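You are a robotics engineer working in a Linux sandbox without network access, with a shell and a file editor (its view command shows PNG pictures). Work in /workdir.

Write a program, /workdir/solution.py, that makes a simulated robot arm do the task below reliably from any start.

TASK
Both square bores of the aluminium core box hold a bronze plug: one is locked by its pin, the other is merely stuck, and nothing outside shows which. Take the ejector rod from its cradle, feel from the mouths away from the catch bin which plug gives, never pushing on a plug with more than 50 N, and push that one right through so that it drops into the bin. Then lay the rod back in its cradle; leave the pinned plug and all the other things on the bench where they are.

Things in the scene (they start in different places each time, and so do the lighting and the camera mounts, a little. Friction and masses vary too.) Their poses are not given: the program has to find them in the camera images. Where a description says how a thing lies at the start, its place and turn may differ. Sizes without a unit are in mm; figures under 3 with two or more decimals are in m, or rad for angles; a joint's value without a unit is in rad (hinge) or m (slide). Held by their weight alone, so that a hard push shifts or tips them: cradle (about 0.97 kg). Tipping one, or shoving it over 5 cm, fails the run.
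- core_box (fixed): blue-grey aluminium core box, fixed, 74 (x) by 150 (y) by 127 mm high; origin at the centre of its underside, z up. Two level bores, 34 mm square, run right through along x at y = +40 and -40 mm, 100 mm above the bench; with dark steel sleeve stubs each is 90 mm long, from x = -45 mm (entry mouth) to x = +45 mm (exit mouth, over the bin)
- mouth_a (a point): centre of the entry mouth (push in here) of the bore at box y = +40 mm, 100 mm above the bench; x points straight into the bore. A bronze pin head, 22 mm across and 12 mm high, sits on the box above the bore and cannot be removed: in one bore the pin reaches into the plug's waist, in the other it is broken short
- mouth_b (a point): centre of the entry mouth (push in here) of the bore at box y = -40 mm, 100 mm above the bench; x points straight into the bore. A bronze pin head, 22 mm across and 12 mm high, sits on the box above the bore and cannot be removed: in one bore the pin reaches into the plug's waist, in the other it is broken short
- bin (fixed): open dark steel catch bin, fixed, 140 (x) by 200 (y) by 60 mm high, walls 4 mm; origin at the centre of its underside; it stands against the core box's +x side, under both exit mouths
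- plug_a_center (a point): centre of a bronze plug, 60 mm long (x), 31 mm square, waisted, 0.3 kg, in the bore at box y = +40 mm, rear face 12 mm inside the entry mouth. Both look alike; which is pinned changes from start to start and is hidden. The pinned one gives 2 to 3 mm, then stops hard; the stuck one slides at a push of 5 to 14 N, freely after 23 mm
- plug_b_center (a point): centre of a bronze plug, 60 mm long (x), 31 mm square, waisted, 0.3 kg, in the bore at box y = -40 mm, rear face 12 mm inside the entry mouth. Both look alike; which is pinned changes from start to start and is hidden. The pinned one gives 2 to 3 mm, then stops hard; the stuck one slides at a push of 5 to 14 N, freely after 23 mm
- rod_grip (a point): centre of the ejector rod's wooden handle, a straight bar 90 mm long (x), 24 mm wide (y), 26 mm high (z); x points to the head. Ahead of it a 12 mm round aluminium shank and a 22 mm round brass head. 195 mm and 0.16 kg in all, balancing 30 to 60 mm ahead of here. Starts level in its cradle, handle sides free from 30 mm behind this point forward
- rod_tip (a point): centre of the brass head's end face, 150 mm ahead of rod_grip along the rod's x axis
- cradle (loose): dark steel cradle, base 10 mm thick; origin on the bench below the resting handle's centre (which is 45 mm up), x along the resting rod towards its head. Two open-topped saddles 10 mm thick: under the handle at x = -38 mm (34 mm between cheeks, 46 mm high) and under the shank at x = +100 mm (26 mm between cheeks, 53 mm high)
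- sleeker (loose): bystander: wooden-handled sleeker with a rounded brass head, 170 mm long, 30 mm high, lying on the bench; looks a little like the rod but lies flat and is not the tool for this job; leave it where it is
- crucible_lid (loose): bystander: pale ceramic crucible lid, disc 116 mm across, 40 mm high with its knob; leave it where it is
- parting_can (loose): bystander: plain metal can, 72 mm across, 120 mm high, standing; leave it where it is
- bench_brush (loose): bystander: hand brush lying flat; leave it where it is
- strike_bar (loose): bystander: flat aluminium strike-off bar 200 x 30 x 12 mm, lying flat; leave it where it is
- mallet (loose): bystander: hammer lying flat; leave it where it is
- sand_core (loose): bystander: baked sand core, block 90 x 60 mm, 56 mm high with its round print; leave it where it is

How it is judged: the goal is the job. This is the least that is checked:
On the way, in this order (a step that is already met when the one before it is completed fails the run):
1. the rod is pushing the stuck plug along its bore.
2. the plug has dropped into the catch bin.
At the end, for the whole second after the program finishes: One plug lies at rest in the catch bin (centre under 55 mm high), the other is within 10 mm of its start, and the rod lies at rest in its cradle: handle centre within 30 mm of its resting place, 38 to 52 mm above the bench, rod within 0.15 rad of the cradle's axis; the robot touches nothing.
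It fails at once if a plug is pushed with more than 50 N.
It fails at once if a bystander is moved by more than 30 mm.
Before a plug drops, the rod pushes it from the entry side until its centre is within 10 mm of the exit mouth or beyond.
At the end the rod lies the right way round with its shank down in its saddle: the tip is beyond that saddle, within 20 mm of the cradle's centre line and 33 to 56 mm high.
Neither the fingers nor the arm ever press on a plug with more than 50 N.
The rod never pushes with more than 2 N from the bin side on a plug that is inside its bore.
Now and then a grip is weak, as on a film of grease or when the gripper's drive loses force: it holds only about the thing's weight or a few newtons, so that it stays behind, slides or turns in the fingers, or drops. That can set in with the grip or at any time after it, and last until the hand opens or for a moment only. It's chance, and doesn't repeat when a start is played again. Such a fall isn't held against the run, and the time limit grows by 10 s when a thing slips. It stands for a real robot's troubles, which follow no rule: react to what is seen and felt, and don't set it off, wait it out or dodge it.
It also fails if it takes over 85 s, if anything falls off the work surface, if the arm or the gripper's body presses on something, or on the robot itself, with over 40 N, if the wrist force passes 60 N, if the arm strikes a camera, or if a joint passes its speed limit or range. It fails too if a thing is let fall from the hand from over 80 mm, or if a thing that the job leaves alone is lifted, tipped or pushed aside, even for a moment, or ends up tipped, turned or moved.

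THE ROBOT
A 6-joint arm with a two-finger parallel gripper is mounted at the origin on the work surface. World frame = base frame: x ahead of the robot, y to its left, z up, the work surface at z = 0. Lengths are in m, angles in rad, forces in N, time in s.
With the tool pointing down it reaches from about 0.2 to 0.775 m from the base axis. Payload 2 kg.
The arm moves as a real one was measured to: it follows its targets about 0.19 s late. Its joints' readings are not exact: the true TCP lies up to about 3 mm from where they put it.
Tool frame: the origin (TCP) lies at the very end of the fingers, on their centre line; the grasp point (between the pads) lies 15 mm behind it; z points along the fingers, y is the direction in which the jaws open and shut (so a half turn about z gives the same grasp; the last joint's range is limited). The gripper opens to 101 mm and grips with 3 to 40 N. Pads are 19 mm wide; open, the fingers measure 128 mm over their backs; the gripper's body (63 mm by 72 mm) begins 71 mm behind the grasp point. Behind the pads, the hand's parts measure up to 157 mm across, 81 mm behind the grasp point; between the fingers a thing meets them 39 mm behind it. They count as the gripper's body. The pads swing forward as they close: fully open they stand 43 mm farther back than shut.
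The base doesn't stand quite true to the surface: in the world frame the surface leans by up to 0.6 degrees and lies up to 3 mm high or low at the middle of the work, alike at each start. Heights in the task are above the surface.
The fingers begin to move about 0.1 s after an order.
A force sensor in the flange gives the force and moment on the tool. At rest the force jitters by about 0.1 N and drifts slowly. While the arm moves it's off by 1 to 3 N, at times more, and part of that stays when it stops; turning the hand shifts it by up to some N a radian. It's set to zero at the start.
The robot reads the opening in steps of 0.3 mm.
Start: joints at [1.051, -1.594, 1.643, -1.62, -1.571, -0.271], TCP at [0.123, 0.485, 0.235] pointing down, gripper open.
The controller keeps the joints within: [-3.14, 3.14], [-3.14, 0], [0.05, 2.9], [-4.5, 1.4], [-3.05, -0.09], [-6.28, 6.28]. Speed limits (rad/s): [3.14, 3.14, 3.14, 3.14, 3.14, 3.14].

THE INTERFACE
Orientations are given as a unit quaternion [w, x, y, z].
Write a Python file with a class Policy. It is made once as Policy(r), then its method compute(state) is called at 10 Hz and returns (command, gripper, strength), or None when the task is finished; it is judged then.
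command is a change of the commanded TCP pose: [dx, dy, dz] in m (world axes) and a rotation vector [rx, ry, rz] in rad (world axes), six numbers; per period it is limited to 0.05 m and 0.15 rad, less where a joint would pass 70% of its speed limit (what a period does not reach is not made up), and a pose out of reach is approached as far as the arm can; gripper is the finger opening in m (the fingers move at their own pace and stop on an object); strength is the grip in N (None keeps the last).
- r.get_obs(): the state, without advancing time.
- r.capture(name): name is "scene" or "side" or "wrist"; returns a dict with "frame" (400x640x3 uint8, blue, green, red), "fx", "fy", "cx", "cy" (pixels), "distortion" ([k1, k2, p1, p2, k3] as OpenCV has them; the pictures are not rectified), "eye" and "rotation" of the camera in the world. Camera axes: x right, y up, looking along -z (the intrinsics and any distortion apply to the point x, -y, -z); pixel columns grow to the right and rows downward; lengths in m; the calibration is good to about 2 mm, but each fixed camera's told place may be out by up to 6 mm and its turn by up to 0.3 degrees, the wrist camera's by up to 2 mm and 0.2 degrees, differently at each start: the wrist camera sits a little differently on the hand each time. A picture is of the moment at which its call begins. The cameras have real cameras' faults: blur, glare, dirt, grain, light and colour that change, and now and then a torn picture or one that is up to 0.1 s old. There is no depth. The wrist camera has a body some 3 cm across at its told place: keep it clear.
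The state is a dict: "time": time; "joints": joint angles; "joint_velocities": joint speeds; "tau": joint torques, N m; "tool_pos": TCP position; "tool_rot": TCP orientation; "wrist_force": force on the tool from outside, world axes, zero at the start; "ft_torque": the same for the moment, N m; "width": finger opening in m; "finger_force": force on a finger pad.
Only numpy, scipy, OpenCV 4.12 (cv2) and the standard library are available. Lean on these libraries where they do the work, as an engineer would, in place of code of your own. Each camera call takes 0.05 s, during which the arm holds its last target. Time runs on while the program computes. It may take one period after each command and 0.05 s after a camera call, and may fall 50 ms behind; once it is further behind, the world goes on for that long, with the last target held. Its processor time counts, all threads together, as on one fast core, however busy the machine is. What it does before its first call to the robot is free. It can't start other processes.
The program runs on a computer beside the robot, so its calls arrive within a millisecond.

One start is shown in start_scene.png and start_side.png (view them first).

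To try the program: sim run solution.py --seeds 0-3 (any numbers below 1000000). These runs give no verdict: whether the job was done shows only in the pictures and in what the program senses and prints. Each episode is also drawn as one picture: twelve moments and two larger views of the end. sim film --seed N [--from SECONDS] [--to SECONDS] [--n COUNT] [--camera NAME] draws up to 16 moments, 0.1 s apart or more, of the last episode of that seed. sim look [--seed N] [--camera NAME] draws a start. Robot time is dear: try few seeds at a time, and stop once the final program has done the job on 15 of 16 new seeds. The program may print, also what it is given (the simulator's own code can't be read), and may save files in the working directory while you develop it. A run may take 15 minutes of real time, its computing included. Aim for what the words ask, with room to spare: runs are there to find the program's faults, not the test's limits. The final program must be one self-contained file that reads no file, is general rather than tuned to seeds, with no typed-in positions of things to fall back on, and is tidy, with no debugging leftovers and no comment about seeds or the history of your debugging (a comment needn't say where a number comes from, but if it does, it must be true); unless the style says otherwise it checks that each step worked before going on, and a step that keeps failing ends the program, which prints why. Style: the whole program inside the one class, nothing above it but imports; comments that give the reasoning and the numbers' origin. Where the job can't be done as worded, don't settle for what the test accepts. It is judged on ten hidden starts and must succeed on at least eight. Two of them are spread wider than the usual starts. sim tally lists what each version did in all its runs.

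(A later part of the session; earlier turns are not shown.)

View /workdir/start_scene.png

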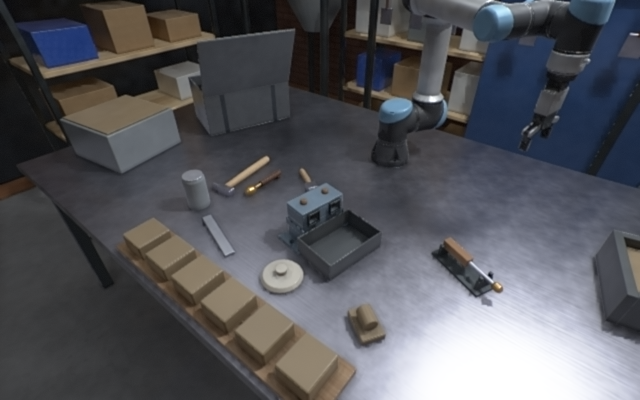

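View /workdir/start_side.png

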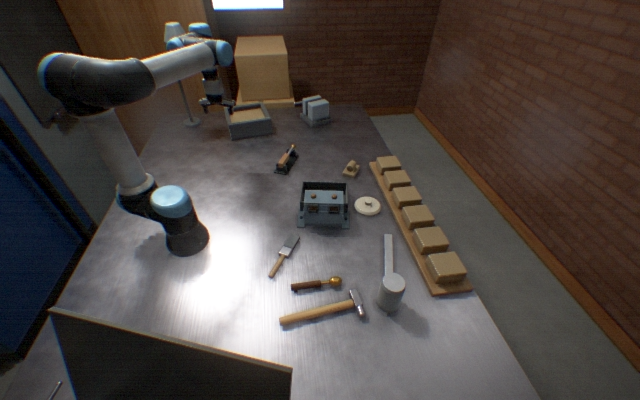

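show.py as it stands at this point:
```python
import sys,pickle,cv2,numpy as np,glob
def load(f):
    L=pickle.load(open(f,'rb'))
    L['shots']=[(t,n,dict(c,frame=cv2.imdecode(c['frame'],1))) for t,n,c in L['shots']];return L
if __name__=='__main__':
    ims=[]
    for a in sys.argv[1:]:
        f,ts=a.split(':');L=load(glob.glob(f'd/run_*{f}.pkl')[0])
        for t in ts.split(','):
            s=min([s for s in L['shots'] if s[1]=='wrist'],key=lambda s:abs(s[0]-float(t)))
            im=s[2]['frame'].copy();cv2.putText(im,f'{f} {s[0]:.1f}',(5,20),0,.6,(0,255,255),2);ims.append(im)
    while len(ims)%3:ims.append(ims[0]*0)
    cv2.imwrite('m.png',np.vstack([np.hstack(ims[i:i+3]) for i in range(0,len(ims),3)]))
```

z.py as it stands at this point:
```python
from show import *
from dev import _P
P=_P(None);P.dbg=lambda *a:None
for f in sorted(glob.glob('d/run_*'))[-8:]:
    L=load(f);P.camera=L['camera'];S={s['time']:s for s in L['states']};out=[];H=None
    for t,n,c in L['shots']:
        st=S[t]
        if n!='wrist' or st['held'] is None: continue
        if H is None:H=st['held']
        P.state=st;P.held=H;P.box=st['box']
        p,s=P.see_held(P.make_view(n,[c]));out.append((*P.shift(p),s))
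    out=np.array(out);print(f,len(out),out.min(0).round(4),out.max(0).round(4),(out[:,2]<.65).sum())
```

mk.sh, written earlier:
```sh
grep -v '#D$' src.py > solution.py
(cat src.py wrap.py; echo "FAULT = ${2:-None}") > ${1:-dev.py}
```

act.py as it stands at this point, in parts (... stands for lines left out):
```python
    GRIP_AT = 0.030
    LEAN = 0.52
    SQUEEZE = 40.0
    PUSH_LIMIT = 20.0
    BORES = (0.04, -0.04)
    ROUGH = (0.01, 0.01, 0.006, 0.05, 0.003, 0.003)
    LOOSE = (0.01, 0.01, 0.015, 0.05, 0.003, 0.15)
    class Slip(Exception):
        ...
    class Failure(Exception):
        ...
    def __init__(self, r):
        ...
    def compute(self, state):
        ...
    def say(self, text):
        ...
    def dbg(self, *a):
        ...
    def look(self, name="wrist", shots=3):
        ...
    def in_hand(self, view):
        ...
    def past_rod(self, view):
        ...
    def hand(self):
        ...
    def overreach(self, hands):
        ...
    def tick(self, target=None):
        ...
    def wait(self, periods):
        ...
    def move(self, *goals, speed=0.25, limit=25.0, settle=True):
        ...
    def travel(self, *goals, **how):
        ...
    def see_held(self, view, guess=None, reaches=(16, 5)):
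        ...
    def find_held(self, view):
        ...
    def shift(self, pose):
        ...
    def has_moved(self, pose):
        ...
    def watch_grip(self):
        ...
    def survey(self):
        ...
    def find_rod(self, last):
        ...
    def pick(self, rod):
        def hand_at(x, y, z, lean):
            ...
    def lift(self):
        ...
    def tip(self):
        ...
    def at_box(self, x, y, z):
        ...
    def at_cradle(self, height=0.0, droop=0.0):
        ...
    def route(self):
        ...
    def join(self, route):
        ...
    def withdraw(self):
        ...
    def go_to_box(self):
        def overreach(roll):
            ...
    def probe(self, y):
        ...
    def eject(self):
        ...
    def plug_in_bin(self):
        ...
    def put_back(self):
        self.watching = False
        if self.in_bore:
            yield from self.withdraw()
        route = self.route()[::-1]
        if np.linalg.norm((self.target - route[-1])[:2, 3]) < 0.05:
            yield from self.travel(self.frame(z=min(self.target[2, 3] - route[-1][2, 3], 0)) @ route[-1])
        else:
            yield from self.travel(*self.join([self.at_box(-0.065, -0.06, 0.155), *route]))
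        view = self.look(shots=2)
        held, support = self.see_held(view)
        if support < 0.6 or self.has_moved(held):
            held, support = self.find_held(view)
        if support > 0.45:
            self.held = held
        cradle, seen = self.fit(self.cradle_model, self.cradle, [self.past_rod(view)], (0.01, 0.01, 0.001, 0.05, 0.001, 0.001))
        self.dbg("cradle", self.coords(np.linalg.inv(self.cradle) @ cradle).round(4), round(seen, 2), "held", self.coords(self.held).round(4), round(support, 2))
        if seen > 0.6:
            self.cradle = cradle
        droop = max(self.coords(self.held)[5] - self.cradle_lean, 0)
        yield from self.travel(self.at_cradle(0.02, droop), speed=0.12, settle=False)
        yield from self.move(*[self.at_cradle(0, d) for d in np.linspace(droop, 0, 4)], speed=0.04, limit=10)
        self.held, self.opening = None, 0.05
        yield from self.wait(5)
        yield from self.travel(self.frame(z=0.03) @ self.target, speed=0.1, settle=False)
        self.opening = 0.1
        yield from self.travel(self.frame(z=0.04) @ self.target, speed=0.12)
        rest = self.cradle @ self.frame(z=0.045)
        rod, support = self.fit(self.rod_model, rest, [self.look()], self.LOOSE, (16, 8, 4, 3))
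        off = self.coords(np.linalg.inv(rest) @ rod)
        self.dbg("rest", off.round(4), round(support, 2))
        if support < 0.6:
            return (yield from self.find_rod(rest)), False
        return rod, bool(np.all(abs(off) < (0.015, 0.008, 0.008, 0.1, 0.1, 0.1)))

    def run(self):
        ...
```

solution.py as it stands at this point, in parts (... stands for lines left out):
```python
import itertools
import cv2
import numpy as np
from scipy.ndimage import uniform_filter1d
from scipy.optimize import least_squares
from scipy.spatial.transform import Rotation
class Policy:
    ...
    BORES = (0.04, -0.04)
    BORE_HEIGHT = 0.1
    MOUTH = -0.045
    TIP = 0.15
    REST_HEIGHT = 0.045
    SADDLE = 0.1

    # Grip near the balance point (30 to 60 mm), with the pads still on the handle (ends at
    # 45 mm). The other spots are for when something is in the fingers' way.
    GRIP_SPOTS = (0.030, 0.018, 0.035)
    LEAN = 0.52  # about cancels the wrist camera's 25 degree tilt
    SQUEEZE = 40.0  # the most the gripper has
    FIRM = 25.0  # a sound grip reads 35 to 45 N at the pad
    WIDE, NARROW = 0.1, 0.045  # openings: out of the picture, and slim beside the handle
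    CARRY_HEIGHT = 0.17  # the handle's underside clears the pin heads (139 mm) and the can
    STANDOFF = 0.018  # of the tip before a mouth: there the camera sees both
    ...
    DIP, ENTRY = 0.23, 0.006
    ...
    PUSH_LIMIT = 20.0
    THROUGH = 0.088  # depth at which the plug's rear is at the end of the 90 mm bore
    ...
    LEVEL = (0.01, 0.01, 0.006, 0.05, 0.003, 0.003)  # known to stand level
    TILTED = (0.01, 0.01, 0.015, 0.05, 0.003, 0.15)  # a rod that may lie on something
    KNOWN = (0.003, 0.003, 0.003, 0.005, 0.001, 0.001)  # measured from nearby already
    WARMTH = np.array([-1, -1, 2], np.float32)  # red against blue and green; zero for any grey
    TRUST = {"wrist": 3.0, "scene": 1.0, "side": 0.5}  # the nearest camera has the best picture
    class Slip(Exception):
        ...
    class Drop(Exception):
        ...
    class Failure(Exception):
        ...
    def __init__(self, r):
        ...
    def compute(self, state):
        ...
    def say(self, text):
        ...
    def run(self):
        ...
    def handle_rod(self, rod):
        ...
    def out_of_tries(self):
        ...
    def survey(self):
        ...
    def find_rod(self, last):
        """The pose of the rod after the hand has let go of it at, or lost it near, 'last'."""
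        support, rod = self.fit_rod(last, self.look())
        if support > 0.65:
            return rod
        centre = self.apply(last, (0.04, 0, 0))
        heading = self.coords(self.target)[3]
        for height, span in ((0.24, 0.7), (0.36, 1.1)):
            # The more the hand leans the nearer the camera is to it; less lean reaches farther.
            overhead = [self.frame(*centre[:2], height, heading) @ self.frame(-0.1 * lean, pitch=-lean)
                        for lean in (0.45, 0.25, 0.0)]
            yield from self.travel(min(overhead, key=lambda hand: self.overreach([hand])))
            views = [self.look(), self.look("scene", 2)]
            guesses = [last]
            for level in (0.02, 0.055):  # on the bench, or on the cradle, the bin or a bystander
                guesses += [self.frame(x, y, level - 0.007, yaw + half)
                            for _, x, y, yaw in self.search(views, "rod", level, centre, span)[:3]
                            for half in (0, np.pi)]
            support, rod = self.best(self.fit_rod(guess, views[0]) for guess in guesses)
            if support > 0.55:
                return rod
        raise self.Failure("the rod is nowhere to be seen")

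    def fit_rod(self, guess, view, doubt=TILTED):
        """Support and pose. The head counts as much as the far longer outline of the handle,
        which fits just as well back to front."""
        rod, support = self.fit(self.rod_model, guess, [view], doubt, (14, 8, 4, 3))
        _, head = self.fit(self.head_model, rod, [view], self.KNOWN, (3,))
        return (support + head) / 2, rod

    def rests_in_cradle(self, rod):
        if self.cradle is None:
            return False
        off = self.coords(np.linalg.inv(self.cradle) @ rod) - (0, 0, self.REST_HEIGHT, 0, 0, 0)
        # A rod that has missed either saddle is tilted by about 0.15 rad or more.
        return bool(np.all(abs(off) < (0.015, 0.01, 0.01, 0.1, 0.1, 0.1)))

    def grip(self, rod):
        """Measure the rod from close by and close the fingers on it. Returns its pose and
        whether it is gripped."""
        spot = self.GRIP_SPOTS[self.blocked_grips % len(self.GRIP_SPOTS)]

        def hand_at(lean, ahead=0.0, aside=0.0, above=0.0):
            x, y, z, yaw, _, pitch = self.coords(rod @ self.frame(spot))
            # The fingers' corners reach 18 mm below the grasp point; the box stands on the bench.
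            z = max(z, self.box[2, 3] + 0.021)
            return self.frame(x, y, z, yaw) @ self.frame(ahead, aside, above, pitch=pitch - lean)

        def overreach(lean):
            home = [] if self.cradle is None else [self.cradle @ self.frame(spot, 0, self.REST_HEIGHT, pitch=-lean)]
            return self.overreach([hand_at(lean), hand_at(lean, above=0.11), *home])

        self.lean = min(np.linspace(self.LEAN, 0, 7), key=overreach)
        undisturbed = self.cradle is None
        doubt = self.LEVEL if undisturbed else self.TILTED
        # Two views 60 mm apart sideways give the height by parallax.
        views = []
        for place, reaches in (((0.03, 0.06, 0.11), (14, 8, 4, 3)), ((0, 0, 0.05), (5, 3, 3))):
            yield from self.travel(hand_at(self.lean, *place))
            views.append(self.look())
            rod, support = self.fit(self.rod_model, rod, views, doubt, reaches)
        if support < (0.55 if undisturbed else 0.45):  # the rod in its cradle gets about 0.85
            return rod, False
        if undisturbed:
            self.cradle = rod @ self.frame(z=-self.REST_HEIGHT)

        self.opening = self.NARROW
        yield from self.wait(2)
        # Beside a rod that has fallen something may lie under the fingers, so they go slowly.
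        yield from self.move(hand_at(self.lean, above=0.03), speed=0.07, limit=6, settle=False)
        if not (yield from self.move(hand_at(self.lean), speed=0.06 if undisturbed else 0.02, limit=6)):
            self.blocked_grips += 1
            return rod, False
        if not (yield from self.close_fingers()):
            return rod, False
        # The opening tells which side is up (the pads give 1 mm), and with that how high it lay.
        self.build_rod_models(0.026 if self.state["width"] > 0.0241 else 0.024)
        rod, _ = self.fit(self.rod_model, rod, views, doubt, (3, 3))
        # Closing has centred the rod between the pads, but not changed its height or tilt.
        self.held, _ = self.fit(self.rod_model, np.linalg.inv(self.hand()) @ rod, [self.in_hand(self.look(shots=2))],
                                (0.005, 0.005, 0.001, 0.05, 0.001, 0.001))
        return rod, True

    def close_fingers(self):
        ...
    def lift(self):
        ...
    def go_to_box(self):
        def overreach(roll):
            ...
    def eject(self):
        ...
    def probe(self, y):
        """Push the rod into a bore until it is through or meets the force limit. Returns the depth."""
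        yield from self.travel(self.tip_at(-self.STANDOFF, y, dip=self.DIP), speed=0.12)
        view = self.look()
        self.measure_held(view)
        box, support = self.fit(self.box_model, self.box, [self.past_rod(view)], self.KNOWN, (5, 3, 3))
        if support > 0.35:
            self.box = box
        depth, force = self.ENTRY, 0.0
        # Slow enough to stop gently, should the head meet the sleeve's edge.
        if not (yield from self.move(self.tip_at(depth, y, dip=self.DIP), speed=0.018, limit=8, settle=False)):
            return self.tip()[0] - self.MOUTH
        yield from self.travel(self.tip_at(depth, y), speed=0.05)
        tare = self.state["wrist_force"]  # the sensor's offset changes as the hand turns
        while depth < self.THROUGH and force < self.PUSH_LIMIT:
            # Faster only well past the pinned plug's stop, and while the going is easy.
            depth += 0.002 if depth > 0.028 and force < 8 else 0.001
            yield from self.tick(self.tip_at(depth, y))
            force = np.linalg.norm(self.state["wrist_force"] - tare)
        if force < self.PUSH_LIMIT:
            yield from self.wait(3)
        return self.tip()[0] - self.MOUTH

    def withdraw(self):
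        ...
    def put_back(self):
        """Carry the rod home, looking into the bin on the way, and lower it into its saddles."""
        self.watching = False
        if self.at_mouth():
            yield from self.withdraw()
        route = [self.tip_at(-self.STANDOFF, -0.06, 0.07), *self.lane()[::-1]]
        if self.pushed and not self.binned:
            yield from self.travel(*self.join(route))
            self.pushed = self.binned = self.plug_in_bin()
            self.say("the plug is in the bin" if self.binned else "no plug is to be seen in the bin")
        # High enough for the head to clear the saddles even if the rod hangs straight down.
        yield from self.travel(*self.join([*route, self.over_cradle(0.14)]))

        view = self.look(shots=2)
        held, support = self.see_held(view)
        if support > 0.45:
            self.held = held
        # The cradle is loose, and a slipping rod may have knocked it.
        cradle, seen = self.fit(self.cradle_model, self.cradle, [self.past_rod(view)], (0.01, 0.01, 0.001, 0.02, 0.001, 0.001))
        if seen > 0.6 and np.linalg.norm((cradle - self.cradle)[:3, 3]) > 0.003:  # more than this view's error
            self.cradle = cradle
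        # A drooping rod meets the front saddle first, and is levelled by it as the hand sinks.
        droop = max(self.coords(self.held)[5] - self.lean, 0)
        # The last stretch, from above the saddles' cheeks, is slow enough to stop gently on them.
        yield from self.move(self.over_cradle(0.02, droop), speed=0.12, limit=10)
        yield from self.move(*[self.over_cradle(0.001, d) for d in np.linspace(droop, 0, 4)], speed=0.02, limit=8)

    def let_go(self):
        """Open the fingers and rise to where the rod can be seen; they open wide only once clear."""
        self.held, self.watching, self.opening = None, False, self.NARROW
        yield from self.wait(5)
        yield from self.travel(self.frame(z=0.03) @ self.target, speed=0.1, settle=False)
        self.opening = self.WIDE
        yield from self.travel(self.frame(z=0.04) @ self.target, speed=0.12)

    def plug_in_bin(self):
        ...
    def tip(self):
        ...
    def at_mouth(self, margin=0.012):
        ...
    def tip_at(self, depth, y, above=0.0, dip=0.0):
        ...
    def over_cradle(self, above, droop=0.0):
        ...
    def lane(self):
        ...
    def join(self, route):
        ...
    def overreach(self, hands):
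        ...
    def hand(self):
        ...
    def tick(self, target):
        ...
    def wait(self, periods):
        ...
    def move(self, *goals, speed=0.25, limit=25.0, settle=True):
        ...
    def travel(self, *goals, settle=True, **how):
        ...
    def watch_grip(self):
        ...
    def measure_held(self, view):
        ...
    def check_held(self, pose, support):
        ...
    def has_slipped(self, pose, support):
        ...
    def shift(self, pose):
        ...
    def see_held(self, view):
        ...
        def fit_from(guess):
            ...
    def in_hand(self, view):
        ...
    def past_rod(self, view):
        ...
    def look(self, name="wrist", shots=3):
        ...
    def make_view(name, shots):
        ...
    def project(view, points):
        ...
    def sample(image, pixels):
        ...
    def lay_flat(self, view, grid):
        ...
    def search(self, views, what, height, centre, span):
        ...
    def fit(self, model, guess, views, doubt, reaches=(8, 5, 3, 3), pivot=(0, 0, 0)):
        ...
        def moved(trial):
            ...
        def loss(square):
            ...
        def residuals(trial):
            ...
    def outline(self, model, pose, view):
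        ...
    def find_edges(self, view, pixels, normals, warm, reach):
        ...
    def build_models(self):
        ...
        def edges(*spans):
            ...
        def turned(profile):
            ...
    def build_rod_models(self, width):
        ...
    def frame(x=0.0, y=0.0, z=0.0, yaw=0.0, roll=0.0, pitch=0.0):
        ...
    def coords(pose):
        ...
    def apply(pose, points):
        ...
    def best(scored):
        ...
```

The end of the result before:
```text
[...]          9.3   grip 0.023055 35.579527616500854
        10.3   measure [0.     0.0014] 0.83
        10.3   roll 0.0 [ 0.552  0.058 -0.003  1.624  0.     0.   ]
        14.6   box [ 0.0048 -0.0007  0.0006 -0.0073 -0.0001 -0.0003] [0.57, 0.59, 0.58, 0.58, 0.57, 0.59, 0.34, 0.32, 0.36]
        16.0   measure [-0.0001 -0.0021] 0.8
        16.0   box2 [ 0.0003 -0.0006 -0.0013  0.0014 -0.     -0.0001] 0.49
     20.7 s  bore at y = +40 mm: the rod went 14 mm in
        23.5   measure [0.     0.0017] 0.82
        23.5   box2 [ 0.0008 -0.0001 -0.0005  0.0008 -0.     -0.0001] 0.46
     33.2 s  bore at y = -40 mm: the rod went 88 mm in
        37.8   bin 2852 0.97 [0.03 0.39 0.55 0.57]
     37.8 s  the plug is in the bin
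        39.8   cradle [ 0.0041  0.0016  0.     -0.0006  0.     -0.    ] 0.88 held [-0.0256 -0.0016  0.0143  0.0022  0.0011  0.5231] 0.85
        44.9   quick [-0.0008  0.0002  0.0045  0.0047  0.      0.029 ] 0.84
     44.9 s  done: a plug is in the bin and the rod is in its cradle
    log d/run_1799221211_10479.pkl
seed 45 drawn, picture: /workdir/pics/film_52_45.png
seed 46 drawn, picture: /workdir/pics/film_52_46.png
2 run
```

```bash
cd /workdir; cat > z.py <<'E'
from show import *
from dev import _P
P=_P(None);ims=[]
for f,t in(('10481',15.9),('10481',14.5),('10479',16.0),('17984',31.9),('10479',23.5),('10480',16.2)):
    L=load(glob.glob(f'd/run_*{f}.pkl')[0]);P.camera=L['camera']
    s=[s for s in L['shots'] if s[1]=='wrist' and abs(s[0]-t)<.06];v=P.make_view('wrist',[x[2] for x in s[-3:]])
    st=[x for x in L['states'] if x['time']>t+.06][0];P.held=st['held'];v=P.past_rod(v)
    k=3;im=cv2.resize(np.clip((v['colour']-15)*110/v['colour'][:130,220:500].mean(),0,255).astype(np.uint8),None,fx=k,fy=k,interpolation=cv2.INTER_CUBIC)
    p,n,w=P.outline(P.box_model,st['box'],v)
    for q in P.project(v,P.apply(st['box'],p)): cv2.circle(im,tuple(int(a) for a in (q+.5)*k),1,(0,255,0),-1)
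    ims.append(im[:420,(160 if t==23.5 else 220)*3:][:,:900])
cv2.imwrite('m.png',np.vstack([np.hstack(ims[i:i+2]) for i in(0,2,4)]))
E
python3 z.py
```

View /workdir/m.png

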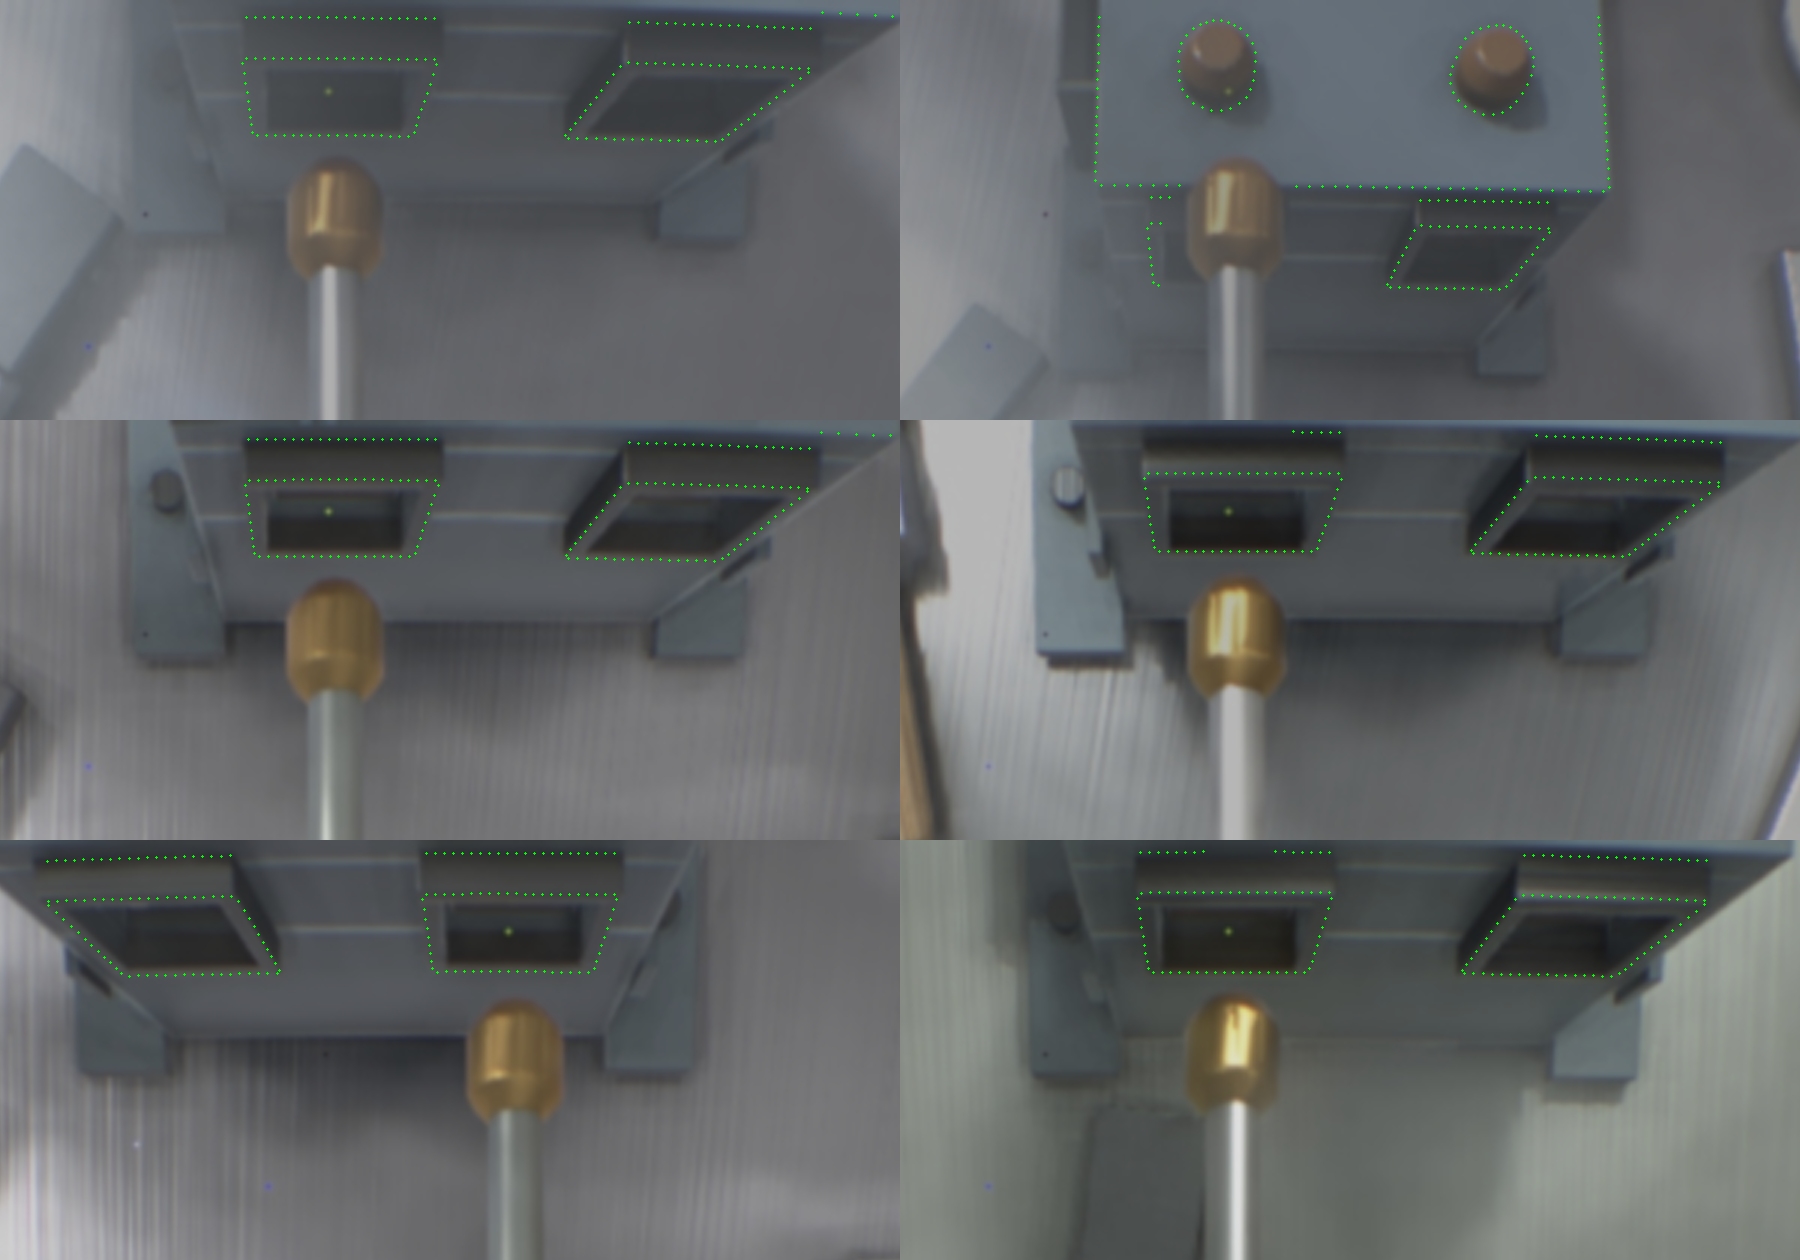

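```bash
cd /workdir; python3 - <<'E'
s=open('src.py').read()
def rep(a,b):
    global s
    assert s.count(a)==1,a
    s=s.replace(a,b)
rep('''        if support > 0.35:
            self.box = box''','''        if support > 0.5:  # in flat light the sleeves hardly show, and the earlier fit stands
            self.box = box''')
i=s.index("        view = self.look(shots=2)\n        held, support = self.see_held(view)");j=s.index("    def let_go")
s=s[:i]+'''        # A drooping rod meets the front saddle first, and is levelled by it as the hand draws
        # back and down. One that cannot be seen hangs under the hand: it is taken just past the
        # saddle to be hooked on. Should it be level after all, that detour does no harm.
        held, support = self.see_held(self.look(shots=2))
        if support > 0.45:
            self.held = held
        droop = max(self.coords(held)[5] - self.lean, 0) if support > 0.45 else 1.75
        self.dbg("home", self.coords(held).round(4), round(support, 2), droop)  #D
        yield from self.move(self.over_cradle(0.02, droop), speed=0.12, limit=10)
        if droop > 0.3:
            yield from self.move(*[self.over_cradle(0.001, d) for d in np.linspace(droop, 0.3, 6)], speed=0.06, limit=10)
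        # The last stretch, from above the saddles' cheeks, is slow enough to stop gently on them.
        yield from self.move(self.over_cradle(0.001, min(droop, 0.3)), self.over_cradle(0.001), speed=0.02, limit=8)

'''+s[j:]
rep('''        support, rod = self.fit_rod(last, self.look())
''','''        view = self.look()
        self.follow_cradle(view)
        support, rod = self.fit_rod(last, view)
''')
rep('''    def rests_in_cradle(''','''    def follow_cradle(self, view):
        """The cradle is loose, and rod or fingers may have shifted it."""
        if self.cradle is not None and np.linalg.norm((self.target - self.cradle)[:2, 3]) < 0.1:
            cradle, support = self.fit(self.cradle_model, self.cradle, [view], self.LEVEL[:2] + (0.001, 0.05, 0.001, 0.001))
            self.dbg("cradle", self.coords(np.linalg.inv(self.cradle) @ cradle).round(4), round(support, 2))  #D
            if support > 0.7 and np.linalg.norm((cradle - self.cradle)[:3, 3]) > 0.0025:  # more than the fit's error
                self.cradle = cradle

    def rests_in_cradle(''')
rep("self.LEVEL[:2] + (0.001, 0.05, 0.001, 0.001)","(0.01, 0.01, 0.001, 0.05, 0.001, 0.001)")
open('src.py','w').write(s)
E
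sh mk.sh;  sh mk.sh f2.py "('weak','s.watching and y>.13 and x<.15')"; sed -i 's/GRIP_SPOTS = (0.030, 0.018, 0.035)/GRIP_SPOTS = (0.030, -0.01, 0.035)/; s/self.blocked_grips % len(self.GRIP_SPOTS)/1 if self.cradle is None else 0/' f2.py
sim run f2.py --seeds 41 > o2 & sim run dev.py --seeds 47 > o1; wait; cat o2 o1 | grep -v -e trace -e refit -e held0; sim film --seed 41 --from 12 --to 24 --n 16
```

```text
seed 41: ran (58.93 s, 4.12 s of it while the program computed)
  peaks (forces smoothed over 0.04 s; joint_speed as a share of its limit): {'wrist_N': 7.62, 'joint_speed': 0.62}
  printed:
         2.2   survey [1.18 0.76 0.7 ] [1.68 1.08 0.66 0.79 0.5  0.5 ]
         6.0   rod [ 0.4626  0.3887  0.043   0.5752 -0.0001  0.0005] 0.86 lean 0.52
         8.6   grip 0.02332 35.58475613594055
         9.6   measure [0.     0.0074] 0.9
         9.6   roll 0.0 [ 0.466  0.053 -0.002  1.722  0.     0.   ]
       INJECT weak 12.3
        12.7   wide 0.15 0.896551724137931
        12.7   wide 0.1 0.9101123595505618
     12.7 s  the rod has slid -7 mm and turned 1.09 rad in the fingers: taking it back to grip it afresh
        16.0   wide 0.1 0.76
        16.0   home [-0.0224 -0.0019 -0.0076 -0.0003  0.0027  2.4236] 0.76 1.9036385887571838
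        20.7   blocked [2.4 2.1 9.6]
        21.0   blocked [-2.  -1.4 -8.4]
        23.1   cradle [-0.0011  0.0022  0.0001 -0.0052 -0.     -0.    ] 0.74
        23.1   quick [ 0.006   0.0067  0.0161 -0.0055 -0.     -0.0966] 0.33
        24.0   find [ 0.566  0.448  0.015 -2.619 -0.     0.007] [0.4, 0.71, 0.16, 0.14, 0.3, 0.15, 0.28, 0.49, 0.2, 0.11, 0.11, 0.31, 0.44]
        29.4   rod [ 0.5563  0.4613  0.0318 -2.5328  0.0029  0.09  ] 0.42 lean 0.3466666666666667
     29.4 s  the rod was not gripped
        31.6   cradle [-0.0035  0.0047  0.0003 -0.0053  0.     -0.    ] 0.9
        31.6   quick [ 0.0021  0.0007 -0.0023 -0.0043  0.      0.0249] 0.62
        32.6   find [ 0.557  0.461  0.022 -2.537  0.     0.029] [0.7, 0.71, 0.19, 0.17, 0.28, 0.0, 0.0, 0.62, 0.2, 0.0, 0.0, 0.0, 0.35]
        35.5   rod [ 0.5554  0.4623  0.0173 -2.5231  0.0007 -0.0042] 0.38 lean 0.3466666666666667
     35.5 s  the rod was not gripped
        37.6   cradle [ 0.0002 -0.0001  0.0003 -0.0002  0.     -0.    ] 0.9
        37.6   quick [ 0.0026  0.0008 -0.0015 -0.0064  0.      0.0524] 0.58
        38.7   find [ 0.557  0.461  0.028 -2.538  0.001  0.034] [0.71, 0.7, 0.16, 0.12, 0.21, 0.0, 0.0, 0.61, 0.19, 0.0, 0.0, 0.0, 0.27]
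        41.5   rod [ 0.5568  0.4607  0.02   -2.5371  0.0013  0.0133] 0.45 lean 0.3466666666666667
     41.5 s  the rod was not gripped
        43.6   cradle [ 0.0002 -0.      0.0003 -0.0001  0.     -0.    ] 0.92
        43.6   quick [ 0.0023 -0.0007  0.0002  0.0042  0.      0.054 ] 0.6
        44.7   find [ 0.557  0.461  0.022 -2.536  0.     0.026] [0.7, 0.71, 0.16, 0.14, 0.24, 0.0, 0.0, 0.6, 0.2, 0.0, 0.0, 0.0, 0.3]
        47.5   rod [ 0.5556  0.4622  0.0168 -2.5236  0.0007 -0.0107] 0.39 lean 0.3466666666666667
     47.5 s  the rod was not gripped
        49.7   cradle [ 0.0002 -0.      0.0003 -0.0005  0.     -0.    ] 0.91
        49.7   quick [ 0.0029  0.0006 -0.0022 -0.0047  0.      0.0596] 0.59
        50.8   find [ 0.557  0.461  0.028 -2.538  0.001  0.025] [0.71, 0.71, 0.16, 0.13, 0.23, 0.0, 0.0, 0.63, 0.18, 0.0, 0.0, 0.0, 0.22]
        53.5   rod [ 0.5568  0.4603  0.0196 -2.5401  0.0012  0.0145] 0.44 lean 0.3466666666666667
     53.5 s  the rod was not gripped
        55.7   cradle [ 0.0001 -0.0001  0.0003  0.0002  0.     -0.    ] 0.89
        55.7   quick [-0.0022 -0.0001  0.016   0.002   0.      0.0451] 0.48
        56.7   find [ 0.557  0.461  0.033 -2.54   0.001  0.044] [0.66, 0.65, 0.17, 0.27, 0.19, 0.0, 0.0, 0.62, 0.18, 0.0, 0.0, 0.0, 0.29]
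     56.7 s  giving up: the job is not done after six grips of the rod
    log d/run_1799221531_31239.pkl
seed 41 drawn, picture: /workdir/pics/film_53_41.png
1 run
seed 47: ran (39.03 s, 0.57 s of it while the program computed)
  peaks (forces smoothed over 0.04 s; joint_speed as a share of its limit): {'wrist_N': 3.78, 'joint_speed': 0.49}
  printed:
         2.2   survey [1.26 0.83 0.73] [1.55 1.1  0.69 0.78 0.62 0.68]
         5.9   rod [ 0.4874  0.315   0.0403  0.6307 -0.0001  0.0004] 0.76 lean 0.52
         8.6   grip 0.02332 35.56883990764618
         9.6   measure [-0.0001  0.0089] 0.73
         9.6   roll 0.0 [ 0.493 -0.124 -0.004  1.773  0.    -0.   ]
        14.5   box [ 0.0033 -0.0053 -0.0006  0.013  -0.0002 -0.0002] [0.7, 0.36, 0.69, 0.7, 0.24, 0.69, 0.37, 0.36, 0.67]
        15.9   measure [-0.0001 -0.0187] 0.79
        15.9   box2 [ 0.0002  0.0004 -0.0005 -0.0007  0.     -0.0001] 0.46
     25.6 s  bore at y = +40 mm: the rod went 88 mm in
        29.8   bin 1880 0.97 [0.03 0.11 0.32 0.37]
     29.8 s  the plug is in the bin
        32.4   home [-0.0248 -0.0018  0.0135  0.0008  0.0005  0.533 ] 0.78 0.012978574928790176
        37.5   cradle [ 0.0005  0.0008  0.0001 -0.0056  0.     -0.    ] 0.95
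        37.5   quick [-0.0008 -0.     -0.0001  0.0061 -0.      0.0219] 0.88
     37.5 s  done: a plug is in the bin and the rod is in its cradle
    log d/run_1799221532_31243.pkl
seed 47 drawn, picture: /workdir/pics/film_54_47.png
1 run
picture: /workdir/pics/part_3_41.png
```

```bash
cd /workdir; python3 show.py 31239:12.7,16,23.1,24,28.2,29.4
```

View /workdir/pics/part_3_41.png

View /workdir/m.png

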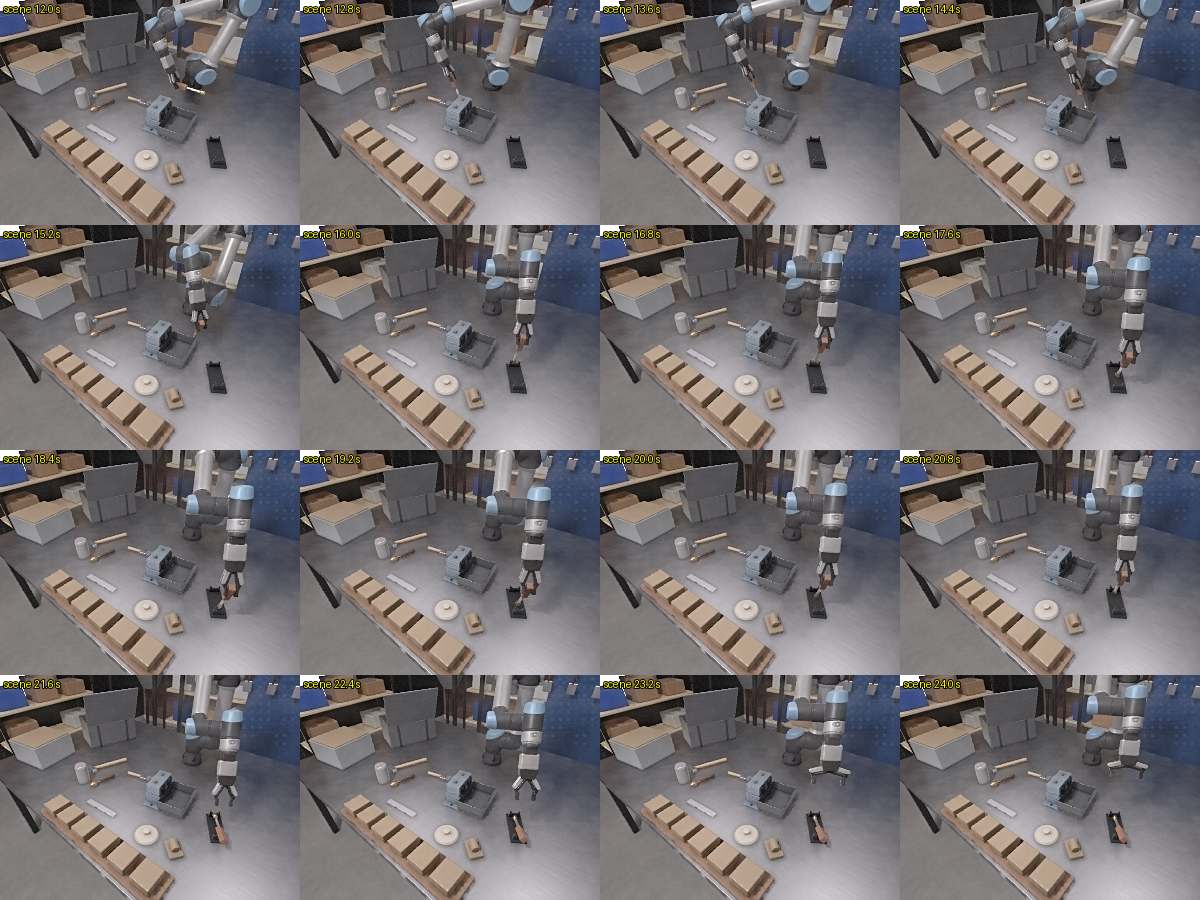

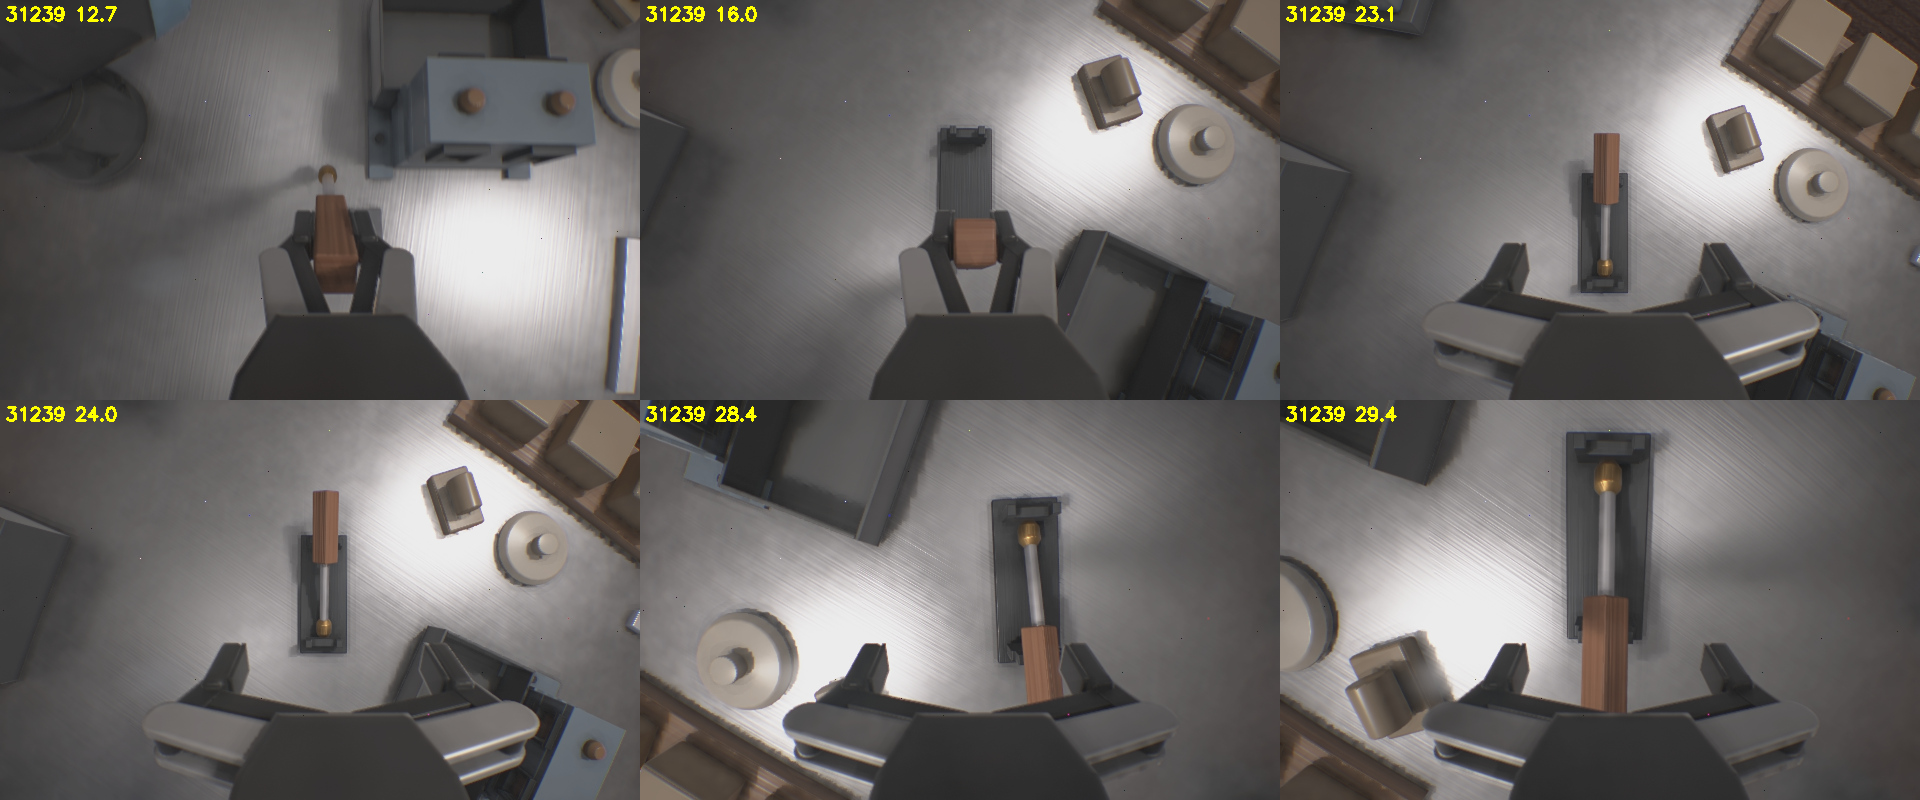

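```bash
cd /workdir; cat > z.py <<'E'
from show import *
from dev import _P
np.set_printoptions(precision=3,suppress=True,linewidth=200)
P=_P(None)
def V(L,t):
    s=[s for s in L['shots'] if s[1]=='wrist' and abs(s[0]-t)<.06];return P.make_view('wrist',[x[2] for x in s[-3:]])
for f,w,ts,g in(('31239',.024,(24,28.4,29.4),(.566,.448,.015,-2.619)),('31098',.025,(22.4,24.3,25.3),(.487,-.321,.017,1.491)),('31102',.025,(26.6,28.5,29.5),(.438,-.287,.008,1.186)),('10475',.024,(28.3,32.8,33.8),(.435,.378,.015,-2.555))):
  L=load(glob.glob(f'd/run_*{f}.pkl')[0]);P.build_rod_models(w)
  T=sorted({s[0] for s in L['shots'] if s[1]=='wrist'});vs=[V(L,min(T,key=lambda x:abs(x-t))) for t in ts]
  for D in(P.TILTED,(.02,.02,.04,.1,.003,.3),(.03,.03,.06,.1,.003,.5)):
    s,r=P.fit_rod(P.frame(*g),vs[0],D);r1,s1=P.fit(P.rod_model,r,vs[1:2],D,(14,8,4,3));r2,s2=P.fit(P.rod_model,r1,vs[1:],D,(14,8,4,3))
    print(f,D[2],P.coords(r),round(s,2),P.coords(r1),round(s1,2),P.coords(r2),round(s2,2))
E
python3 z.py
```

```text
31239 0.015 [ 0.566  0.448  0.02  -2.616 -0.     0.002] 0.7 [ 0.558  0.459  0.035 -2.557  0.     0.117] 0.74 [ 0.555  0.459  0.045 -2.541  0.002  0.203] 0.41
31239 0.04 [ 0.56   0.453  0.052 -2.568  0.     0.245] 0.51 [ 0.557  0.454  0.053 -2.583 -0.004  0.262] 0.73 [ 0.556  0.449  0.07  -2.599 -0.008  0.349] 0.55
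31239 0.06 [ 0.563  0.448  0.051 -2.604 -0.     0.241] 0.63 [ 0.557  0.453  0.057 -2.589  0.004  0.281] 0.74 [ 0.556  0.449  0.071 -2.603 -0.     0.355] 0.56
31098 0.015 [ 0.487 -0.321  0.019  1.491 -0.    -0.005] 0.96 [ 0.49  -0.323  0.025  1.495 -0.    -0.023] 0.85 [ 0.488 -0.324  0.023  1.495 -0.    -0.107] 0.72
31098 0.04 [ 0.487 -0.322  0.02   1.492 -0.    -0.06 ] 0.98 [ 0.488 -0.325  0.034  1.496 -0.    -0.011] 0.87 [ 0.488 -0.324  0.022  1.495 -0.    -0.118] 0.72
31098 0.06 [ 0.487 -0.323  0.028  1.492 -0.    -0.02 ] 0.92 [ 0.487 -0.324  0.039  1.487  0.     0.035] 0.89 [ 0.488 -0.324  0.022  1.495  0.    -0.122] 0.72
31102 0.015 [ 0.438 -0.287  0.006  1.183 -0.     0.043] 1.0 [ 0.439 -0.287  0.01   1.173 -0.     0.039] 0.97 [ 0.44  -0.287  0.012  1.179 -0.     0.058] 0.78
31102 0.04 [ 0.438 -0.287  0.006  1.183 -0.     0.052] 1.0 [ 0.438 -0.287  0.013  1.167 -0.001  0.067] 0.99 [ 0.44  -0.287  0.013  1.179  0.     0.061] 0.78
31102 0.06 [ 0.438 -0.287  0.006  1.183 -0.     0.056] 1.0 [ 0.438 -0.287  0.014  1.166 -0.001  0.075] 0.99 [ 0.44  -0.287  0.013  1.179  0.     0.061] 0.79
10475 0.015 [ 0.436  0.378  0.017 -2.559 -0.     0.055] 0.69 [ 0.432  0.385  0.019 -2.535  0.001  0.123] 0.78 [ 0.433  0.379  0.048 -2.564 -0.002  0.277] 0.82
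10475 0.04 [ 0.435  0.377  0.033 -2.563 -0.     0.159] 0.73 [ 0.433  0.383  0.033 -2.547  0.003  0.203] 0.81 [ 0.433  0.378  0.05  -2.565 -0.001  0.288] 0.85
10475 0.06 [ 0.435  0.377  0.036 -2.563 -0.     0.176] 0.7 [ 0.433  0.382  0.035 -2.549  0.002  0.215] 0.81 [ 0.433  0.378  0.05  -2.565 -0.001  0.289] 0.85
```

```bash
cd /workdir; python3 - <<'E'
s=open('src.py').read()
def rep(a,b):
    global s
    assert s.count(a)==1,a
    s=s.replace(a,b)
rep('''    KNOWN = (''','''    FALLEN = (0.02, 0.02, 0.04, 0.1, 0.003, 0.3)  # the same, left for two views to settle
    KNOWN = (''')
rep("doubt = self.LEVEL if undisturbed else self.TILTED","doubt = self.LEVEL if undisturbed else self.FALLEN")
rep("for place, reaches in (((0.03, 0.06, 0.11), (14, 8, 4, 3)), ((0, 0, 0.05), (5, 3, 3))):","for place in ((0.03, 0.06, 0.11), (0, 0, 0.05)):")
rep("views, doubt, reaches)\n        self.dbg(\"rod\"","views, doubt, (14, 8, 4, 3))\n        self.dbg(\"rod\"")
rep("(0.55 if undisturbed else 0.45)","(0.55 if undisturbed else 0.4)")
rep("droop = max(self.coords(held)[5] - self.lean, 0) if","droop = np.clip(self.coords(held)[5] - self.lean, 0, 1.75) if")
rep("yield from self.move(self.over_cradle(0.02, droop), speed=0.12, limit=10)","yield from self.move(self.over_cradle(0.08, droop), self.over_cradle(0.02, droop), speed=0.12, limit=10)")
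open('src.py','w').write(s)
E
sed -i 's/s,r=P.fit_rod(P.frame(\*g),vs\[0\],D)/s,r=P.fit_rod(P.frame(*g),vs[0])/; s/for D in(P.TILTED,.*$/for D in(P.FALLEN,):/' z.py
sh mk.sh; python3 z.py;  sh mk.sh f2.py "('weak','s.watching and y>.13 and x<.15')"; cp f2.py f3.py; sed -i 's/GRIP_SPOTS = (0.030, 0.018, 0.035)/GRIP_SPOTS = (0.030, -0.01, 0.035)/; s/self.blocked_grips % len(self.GRIP_SPOTS)/1 if self.cradle is None else 0/' f2.py
sim run f2.py --seeds 41 > o2 & sim run f3.py --seeds 43 > o1; wait; cat o2 o1 | grep -v -e trace -e refit -e held0
```

```text
31239 0.04 [ 0.566  0.448  0.02  -2.616 -0.     0.002] 0.7 [ 0.558  0.458  0.04  -2.566  0.     0.17 ] 0.79 [ 0.555  0.449  0.072 -2.598 -0.005  0.362] 0.5
31098 0.04 [ 0.487 -0.321  0.019  1.491 -0.    -0.005] 0.96 [ 0.488 -0.324  0.036  1.491 -0.     0.011] 0.87 [ 0.488 -0.324  0.022  1.495 -0.    -0.117] 0.72
31102 0.04 [ 0.438 -0.287  0.006  1.183 -0.     0.043] 1.0 [ 0.438 -0.287  0.013  1.168 -0.001  0.066] 0.99 [ 0.44  -0.287  0.013  1.179  0.     0.061] 0.78
10475 0.04 [ 0.436  0.378  0.017 -2.559 -0.     0.055] 0.69 [ 0.432  0.385  0.02  -2.534  0.001  0.132] 0.8 [ 0.433  0.378  0.05  -2.564 -0.003  0.287] 0.85
seed 41: ran (73.27 s, 3.67 s of it while the program computed)
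  peaks (forces smoothed over 0.04 s; joint_speed as a share of its limit): {'wrist_N': 8.24, 'joint_speed': 0.59}
  printed:
         2.2   survey [1.18 0.76 0.7 ] [1.68 1.08 0.66 0.79 0.5  0.5 ]
         6.0   rod [ 0.4626  0.3887  0.0429  0.575  -0.      0.0004] 0.86 lean 0.52
         8.6   grip 0.02332 35.59359133243561
         9.6   measure [0.     0.0079] 0.9
         9.6   roll 0.0 [ 0.466  0.053 -0.002  1.722  0.     0.   ]
       INJECT weak 12.3
        12.7   wide 0.12 0.6931818181818182
        12.7   wide 0.13 0.7045454545454546
     12.7 s  the rod has slid 14 mm and turned 1.16 rad in the fingers: taking it back to grip it afresh
        15.9   wide 0.53 0.6363636363636364
        15.9   home [-0.008  -0.0015 -0.0142 -0.0025  0.0069  2.0534] 0.64 1.533367926124372
        20.3   blocked [3.3 2.1 9.6]
        20.5   blocked [-2.2 -1.4 -8.9]
        22.6   cradle [-0.0012  0.002   0.0002 -0.0052 -0.     -0.    ] 0.73
        22.6   quick [ 0.008   0.0024  0.0122 -0.0465  0.     -0.1266] 0.33
        23.5   find [ 0.561  0.458  0.019 -2.524  0.     0.007] [0.19, 0.7, 0.16, 0.15, 0.3, 0.09, 0.23, 0.59, 0.21, 0.09, 0.14, 0.1, 0.08]
        29.2   rod [ 0.5558  0.4497  0.0697 -2.5773 -0.0054  0.3512] 0.57 lean 0.3466666666666667
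        32.8   grip 0.032595 35.79458181018708
     32.8 s  the rod was not gripped
        34.8   cradle [-0.0041  0.005   0.0003 -0.0052  0.     -0.    ] 0.79
        34.8   quick [ 0.0022  0.0011 -0.008  -0.0057 -0.     -0.0289] 0.56
        36.0   find [ 0.557  0.461  0.022 -2.519  0.     0.037] [0.68, 0.74, 0.16, 0.31, 0.19, 0.26, 0.14, 0.66, 0.18, 0.0, 0.0, 0.0, 0.26]
        38.9   rod [ 0.5561  0.4491  0.0678 -2.5793 -0.0055  0.3401] 0.58 lean 0.3466666666666667
        42.5   grip 0.032595 35.797971542633604
     42.5 s  the rod was not gripped
        44.5   cradle [ 0.0003 -0.      0.0003 -0.0031  0.     -0.    ] 0.87
        44.5   quick [ 0.0031  0.0013 -0.0071 -0.0063 -0.      0.0053] 0.6
        45.7   find [ 0.557  0.46   0.02  -2.519  0.     0.038] [0.66, 0.76, 0.16, 0.31, 0.2, 0.22, 0.09, 0.55, 0.19, 0.0, 0.0, 0.0, 0.32]
        48.3   rod [ 0.5567  0.4486  0.0677 -2.5803 -0.0046  0.3318] 0.57 lean 0.43333333333333335
        51.9   grip 0.03233 35.83152789072528
     51.9 s  the rod was not gripped
        53.9   cradle [ 0.0004 -0.0002  0.0003 -0.0062  0.     -0.    ] 0.87
        53.9   quick [ 0.0027  0.0009 -0.0063 -0.0018 -0.     -0.0143] 0.62
        55.2   find [ 0.557  0.46   0.019 -2.518  0.     0.037] [0.64, 0.79, 0.2, 0.19, 0.32, 0.23, 0.1, 0.54, 0.17, 0.0, 0.0, 0.0, 0.24]
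        58.3   rod [ 0.5565  0.4477  0.0679 -2.5799 -0.0049  0.3329] 0.6 lean 0.43333333333333335
        62.0   grip 0.032064999999999996 35.69371933590446
     62.0 s  the rod was not gripped
        64.0   cradle [ 0.0005 -0.0003  0.0002 -0.0086  0.     -0.    ] 0.83
        64.0   quick [ 0.0022  0.0008 -0.0061 -0.0013 -0.     -0.0136] 0.66
        66.1   rod [ 0.5553  0.4461  0.0727 -2.5814 -0.0054  0.3728] 0.63 lean 0.52
        69.7   grip 0.031535 35.48062094167108
     69.7 s  the rod was not gripped
        71.7   cradle [ 0.0001 -0.0004  0.0002 -0.0102  0.     -0.    ] 0.85
        71.7   quick [ 0.0024  0.0008 -0.0111  0.0023 -0.     -0.0543] 0.65
     71.7 s  giving up: the job is not done after six grips of the rod
    log d/run_1799221816_9972.pkl
seed 41 drawn, picture: /workdir/pics/film_56_41.png
1 run
seed 43: ran (63.56 s, 1.01 s of it while the program computed)
  peaks (forces smoothed over 0.04 s; joint_speed as a share of its limit): {'wrist_N': 27.71, 'joint_speed': 0.65}
  printed:
         2.2   survey [1.34 0.87 0.96] [1.51 1.1  0.73 0.77 0.73 0.67]
         5.8   rod [ 0.4535  0.2442  0.0424  0.4902 -0.      0.0003] 0.87 lean 0.52
         8.5   grip 0.02332 35.47663450241089
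         9.5   measure [0.     0.0022] 0.85
         9.5   roll 0.0 [ 0.561 -0.073 -0.004  1.732  0.    -0.   ]
       INJECT weak 11.9
     12.5 s  the grip has lost its force: taking it back to grip it afresh
        15.1   home [-0.0258 -0.0016  0.0147 -0.0019 -0.001   0.5361] 0.83 0.016117209830134316
        20.3   cradle [ 0.      0.001   0.     -0.0009  0.      0.    ] 0.89
        20.3   quick [-0.0002  0.0003  0.0025 -0.0001  0.      0.0212] 0.84
        22.5   rod [0.4532 0.244  0.0455 0.4885 0.0006 0.0347] 0.9 lean 0.52
        26.3   grip 0.023055 35.366250872612
        27.3   measure [-0.     -0.0128] 0.85
        27.3   roll 0.0 [ 0.561 -0.073 -0.004  1.732  0.    -0.   ]
        28.7   wide 0.62 0.6804123711340206
        31.6   box [ 0.0059 -0.0043  0.0017 -0.0084 -0.     -0.0003] [0.65, 0.24, 0.65, 0.65, 0.33, 0.65, 0.35, 0.22, 0.36]
        33.0   measure [-0.0002  0.0056] 0.87
        33.0   box2 [-0.     -0.0002  0.0005  0.0017 -0.     -0.0001] 0.55
     37.8 s  bore at y = +40 mm: the rod went 14 mm in
        40.6   measure [-0.     -0.0001] 0.87
        40.6   box2 [ 0.0012 -0.0002 -0.0013  0.0002 -0.     -0.0001] 0.74
     50.3 s  bore at y = -40 mm: the rod went 88 mm in
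        54.9   bin 2944 0.97 [0.03 0.37 0.55 0.59]
     54.9 s  the plug is in the bin
        56.8   home [-0.0262 -0.0016  0.0141 -0.002  -0.0001  0.5061] 0.84 0.0
        59.8   blocked [-2.1 -0.6  9.9]
        61.9   cradle [-0.      0.0011  0.     -0.0013  0.      0.    ] 0.89
        61.9   quick [ 0.0003  0.0002  0.0024 -0.0017  0.      0.0213] 0.87
     61.9 s  done: a plug is in the bin and the rod is in its cradle
    log d/run_1799221816_9968.pkl
seed 43 drawn, picture: /workdir/pics/film_55_43.png
1 run
```

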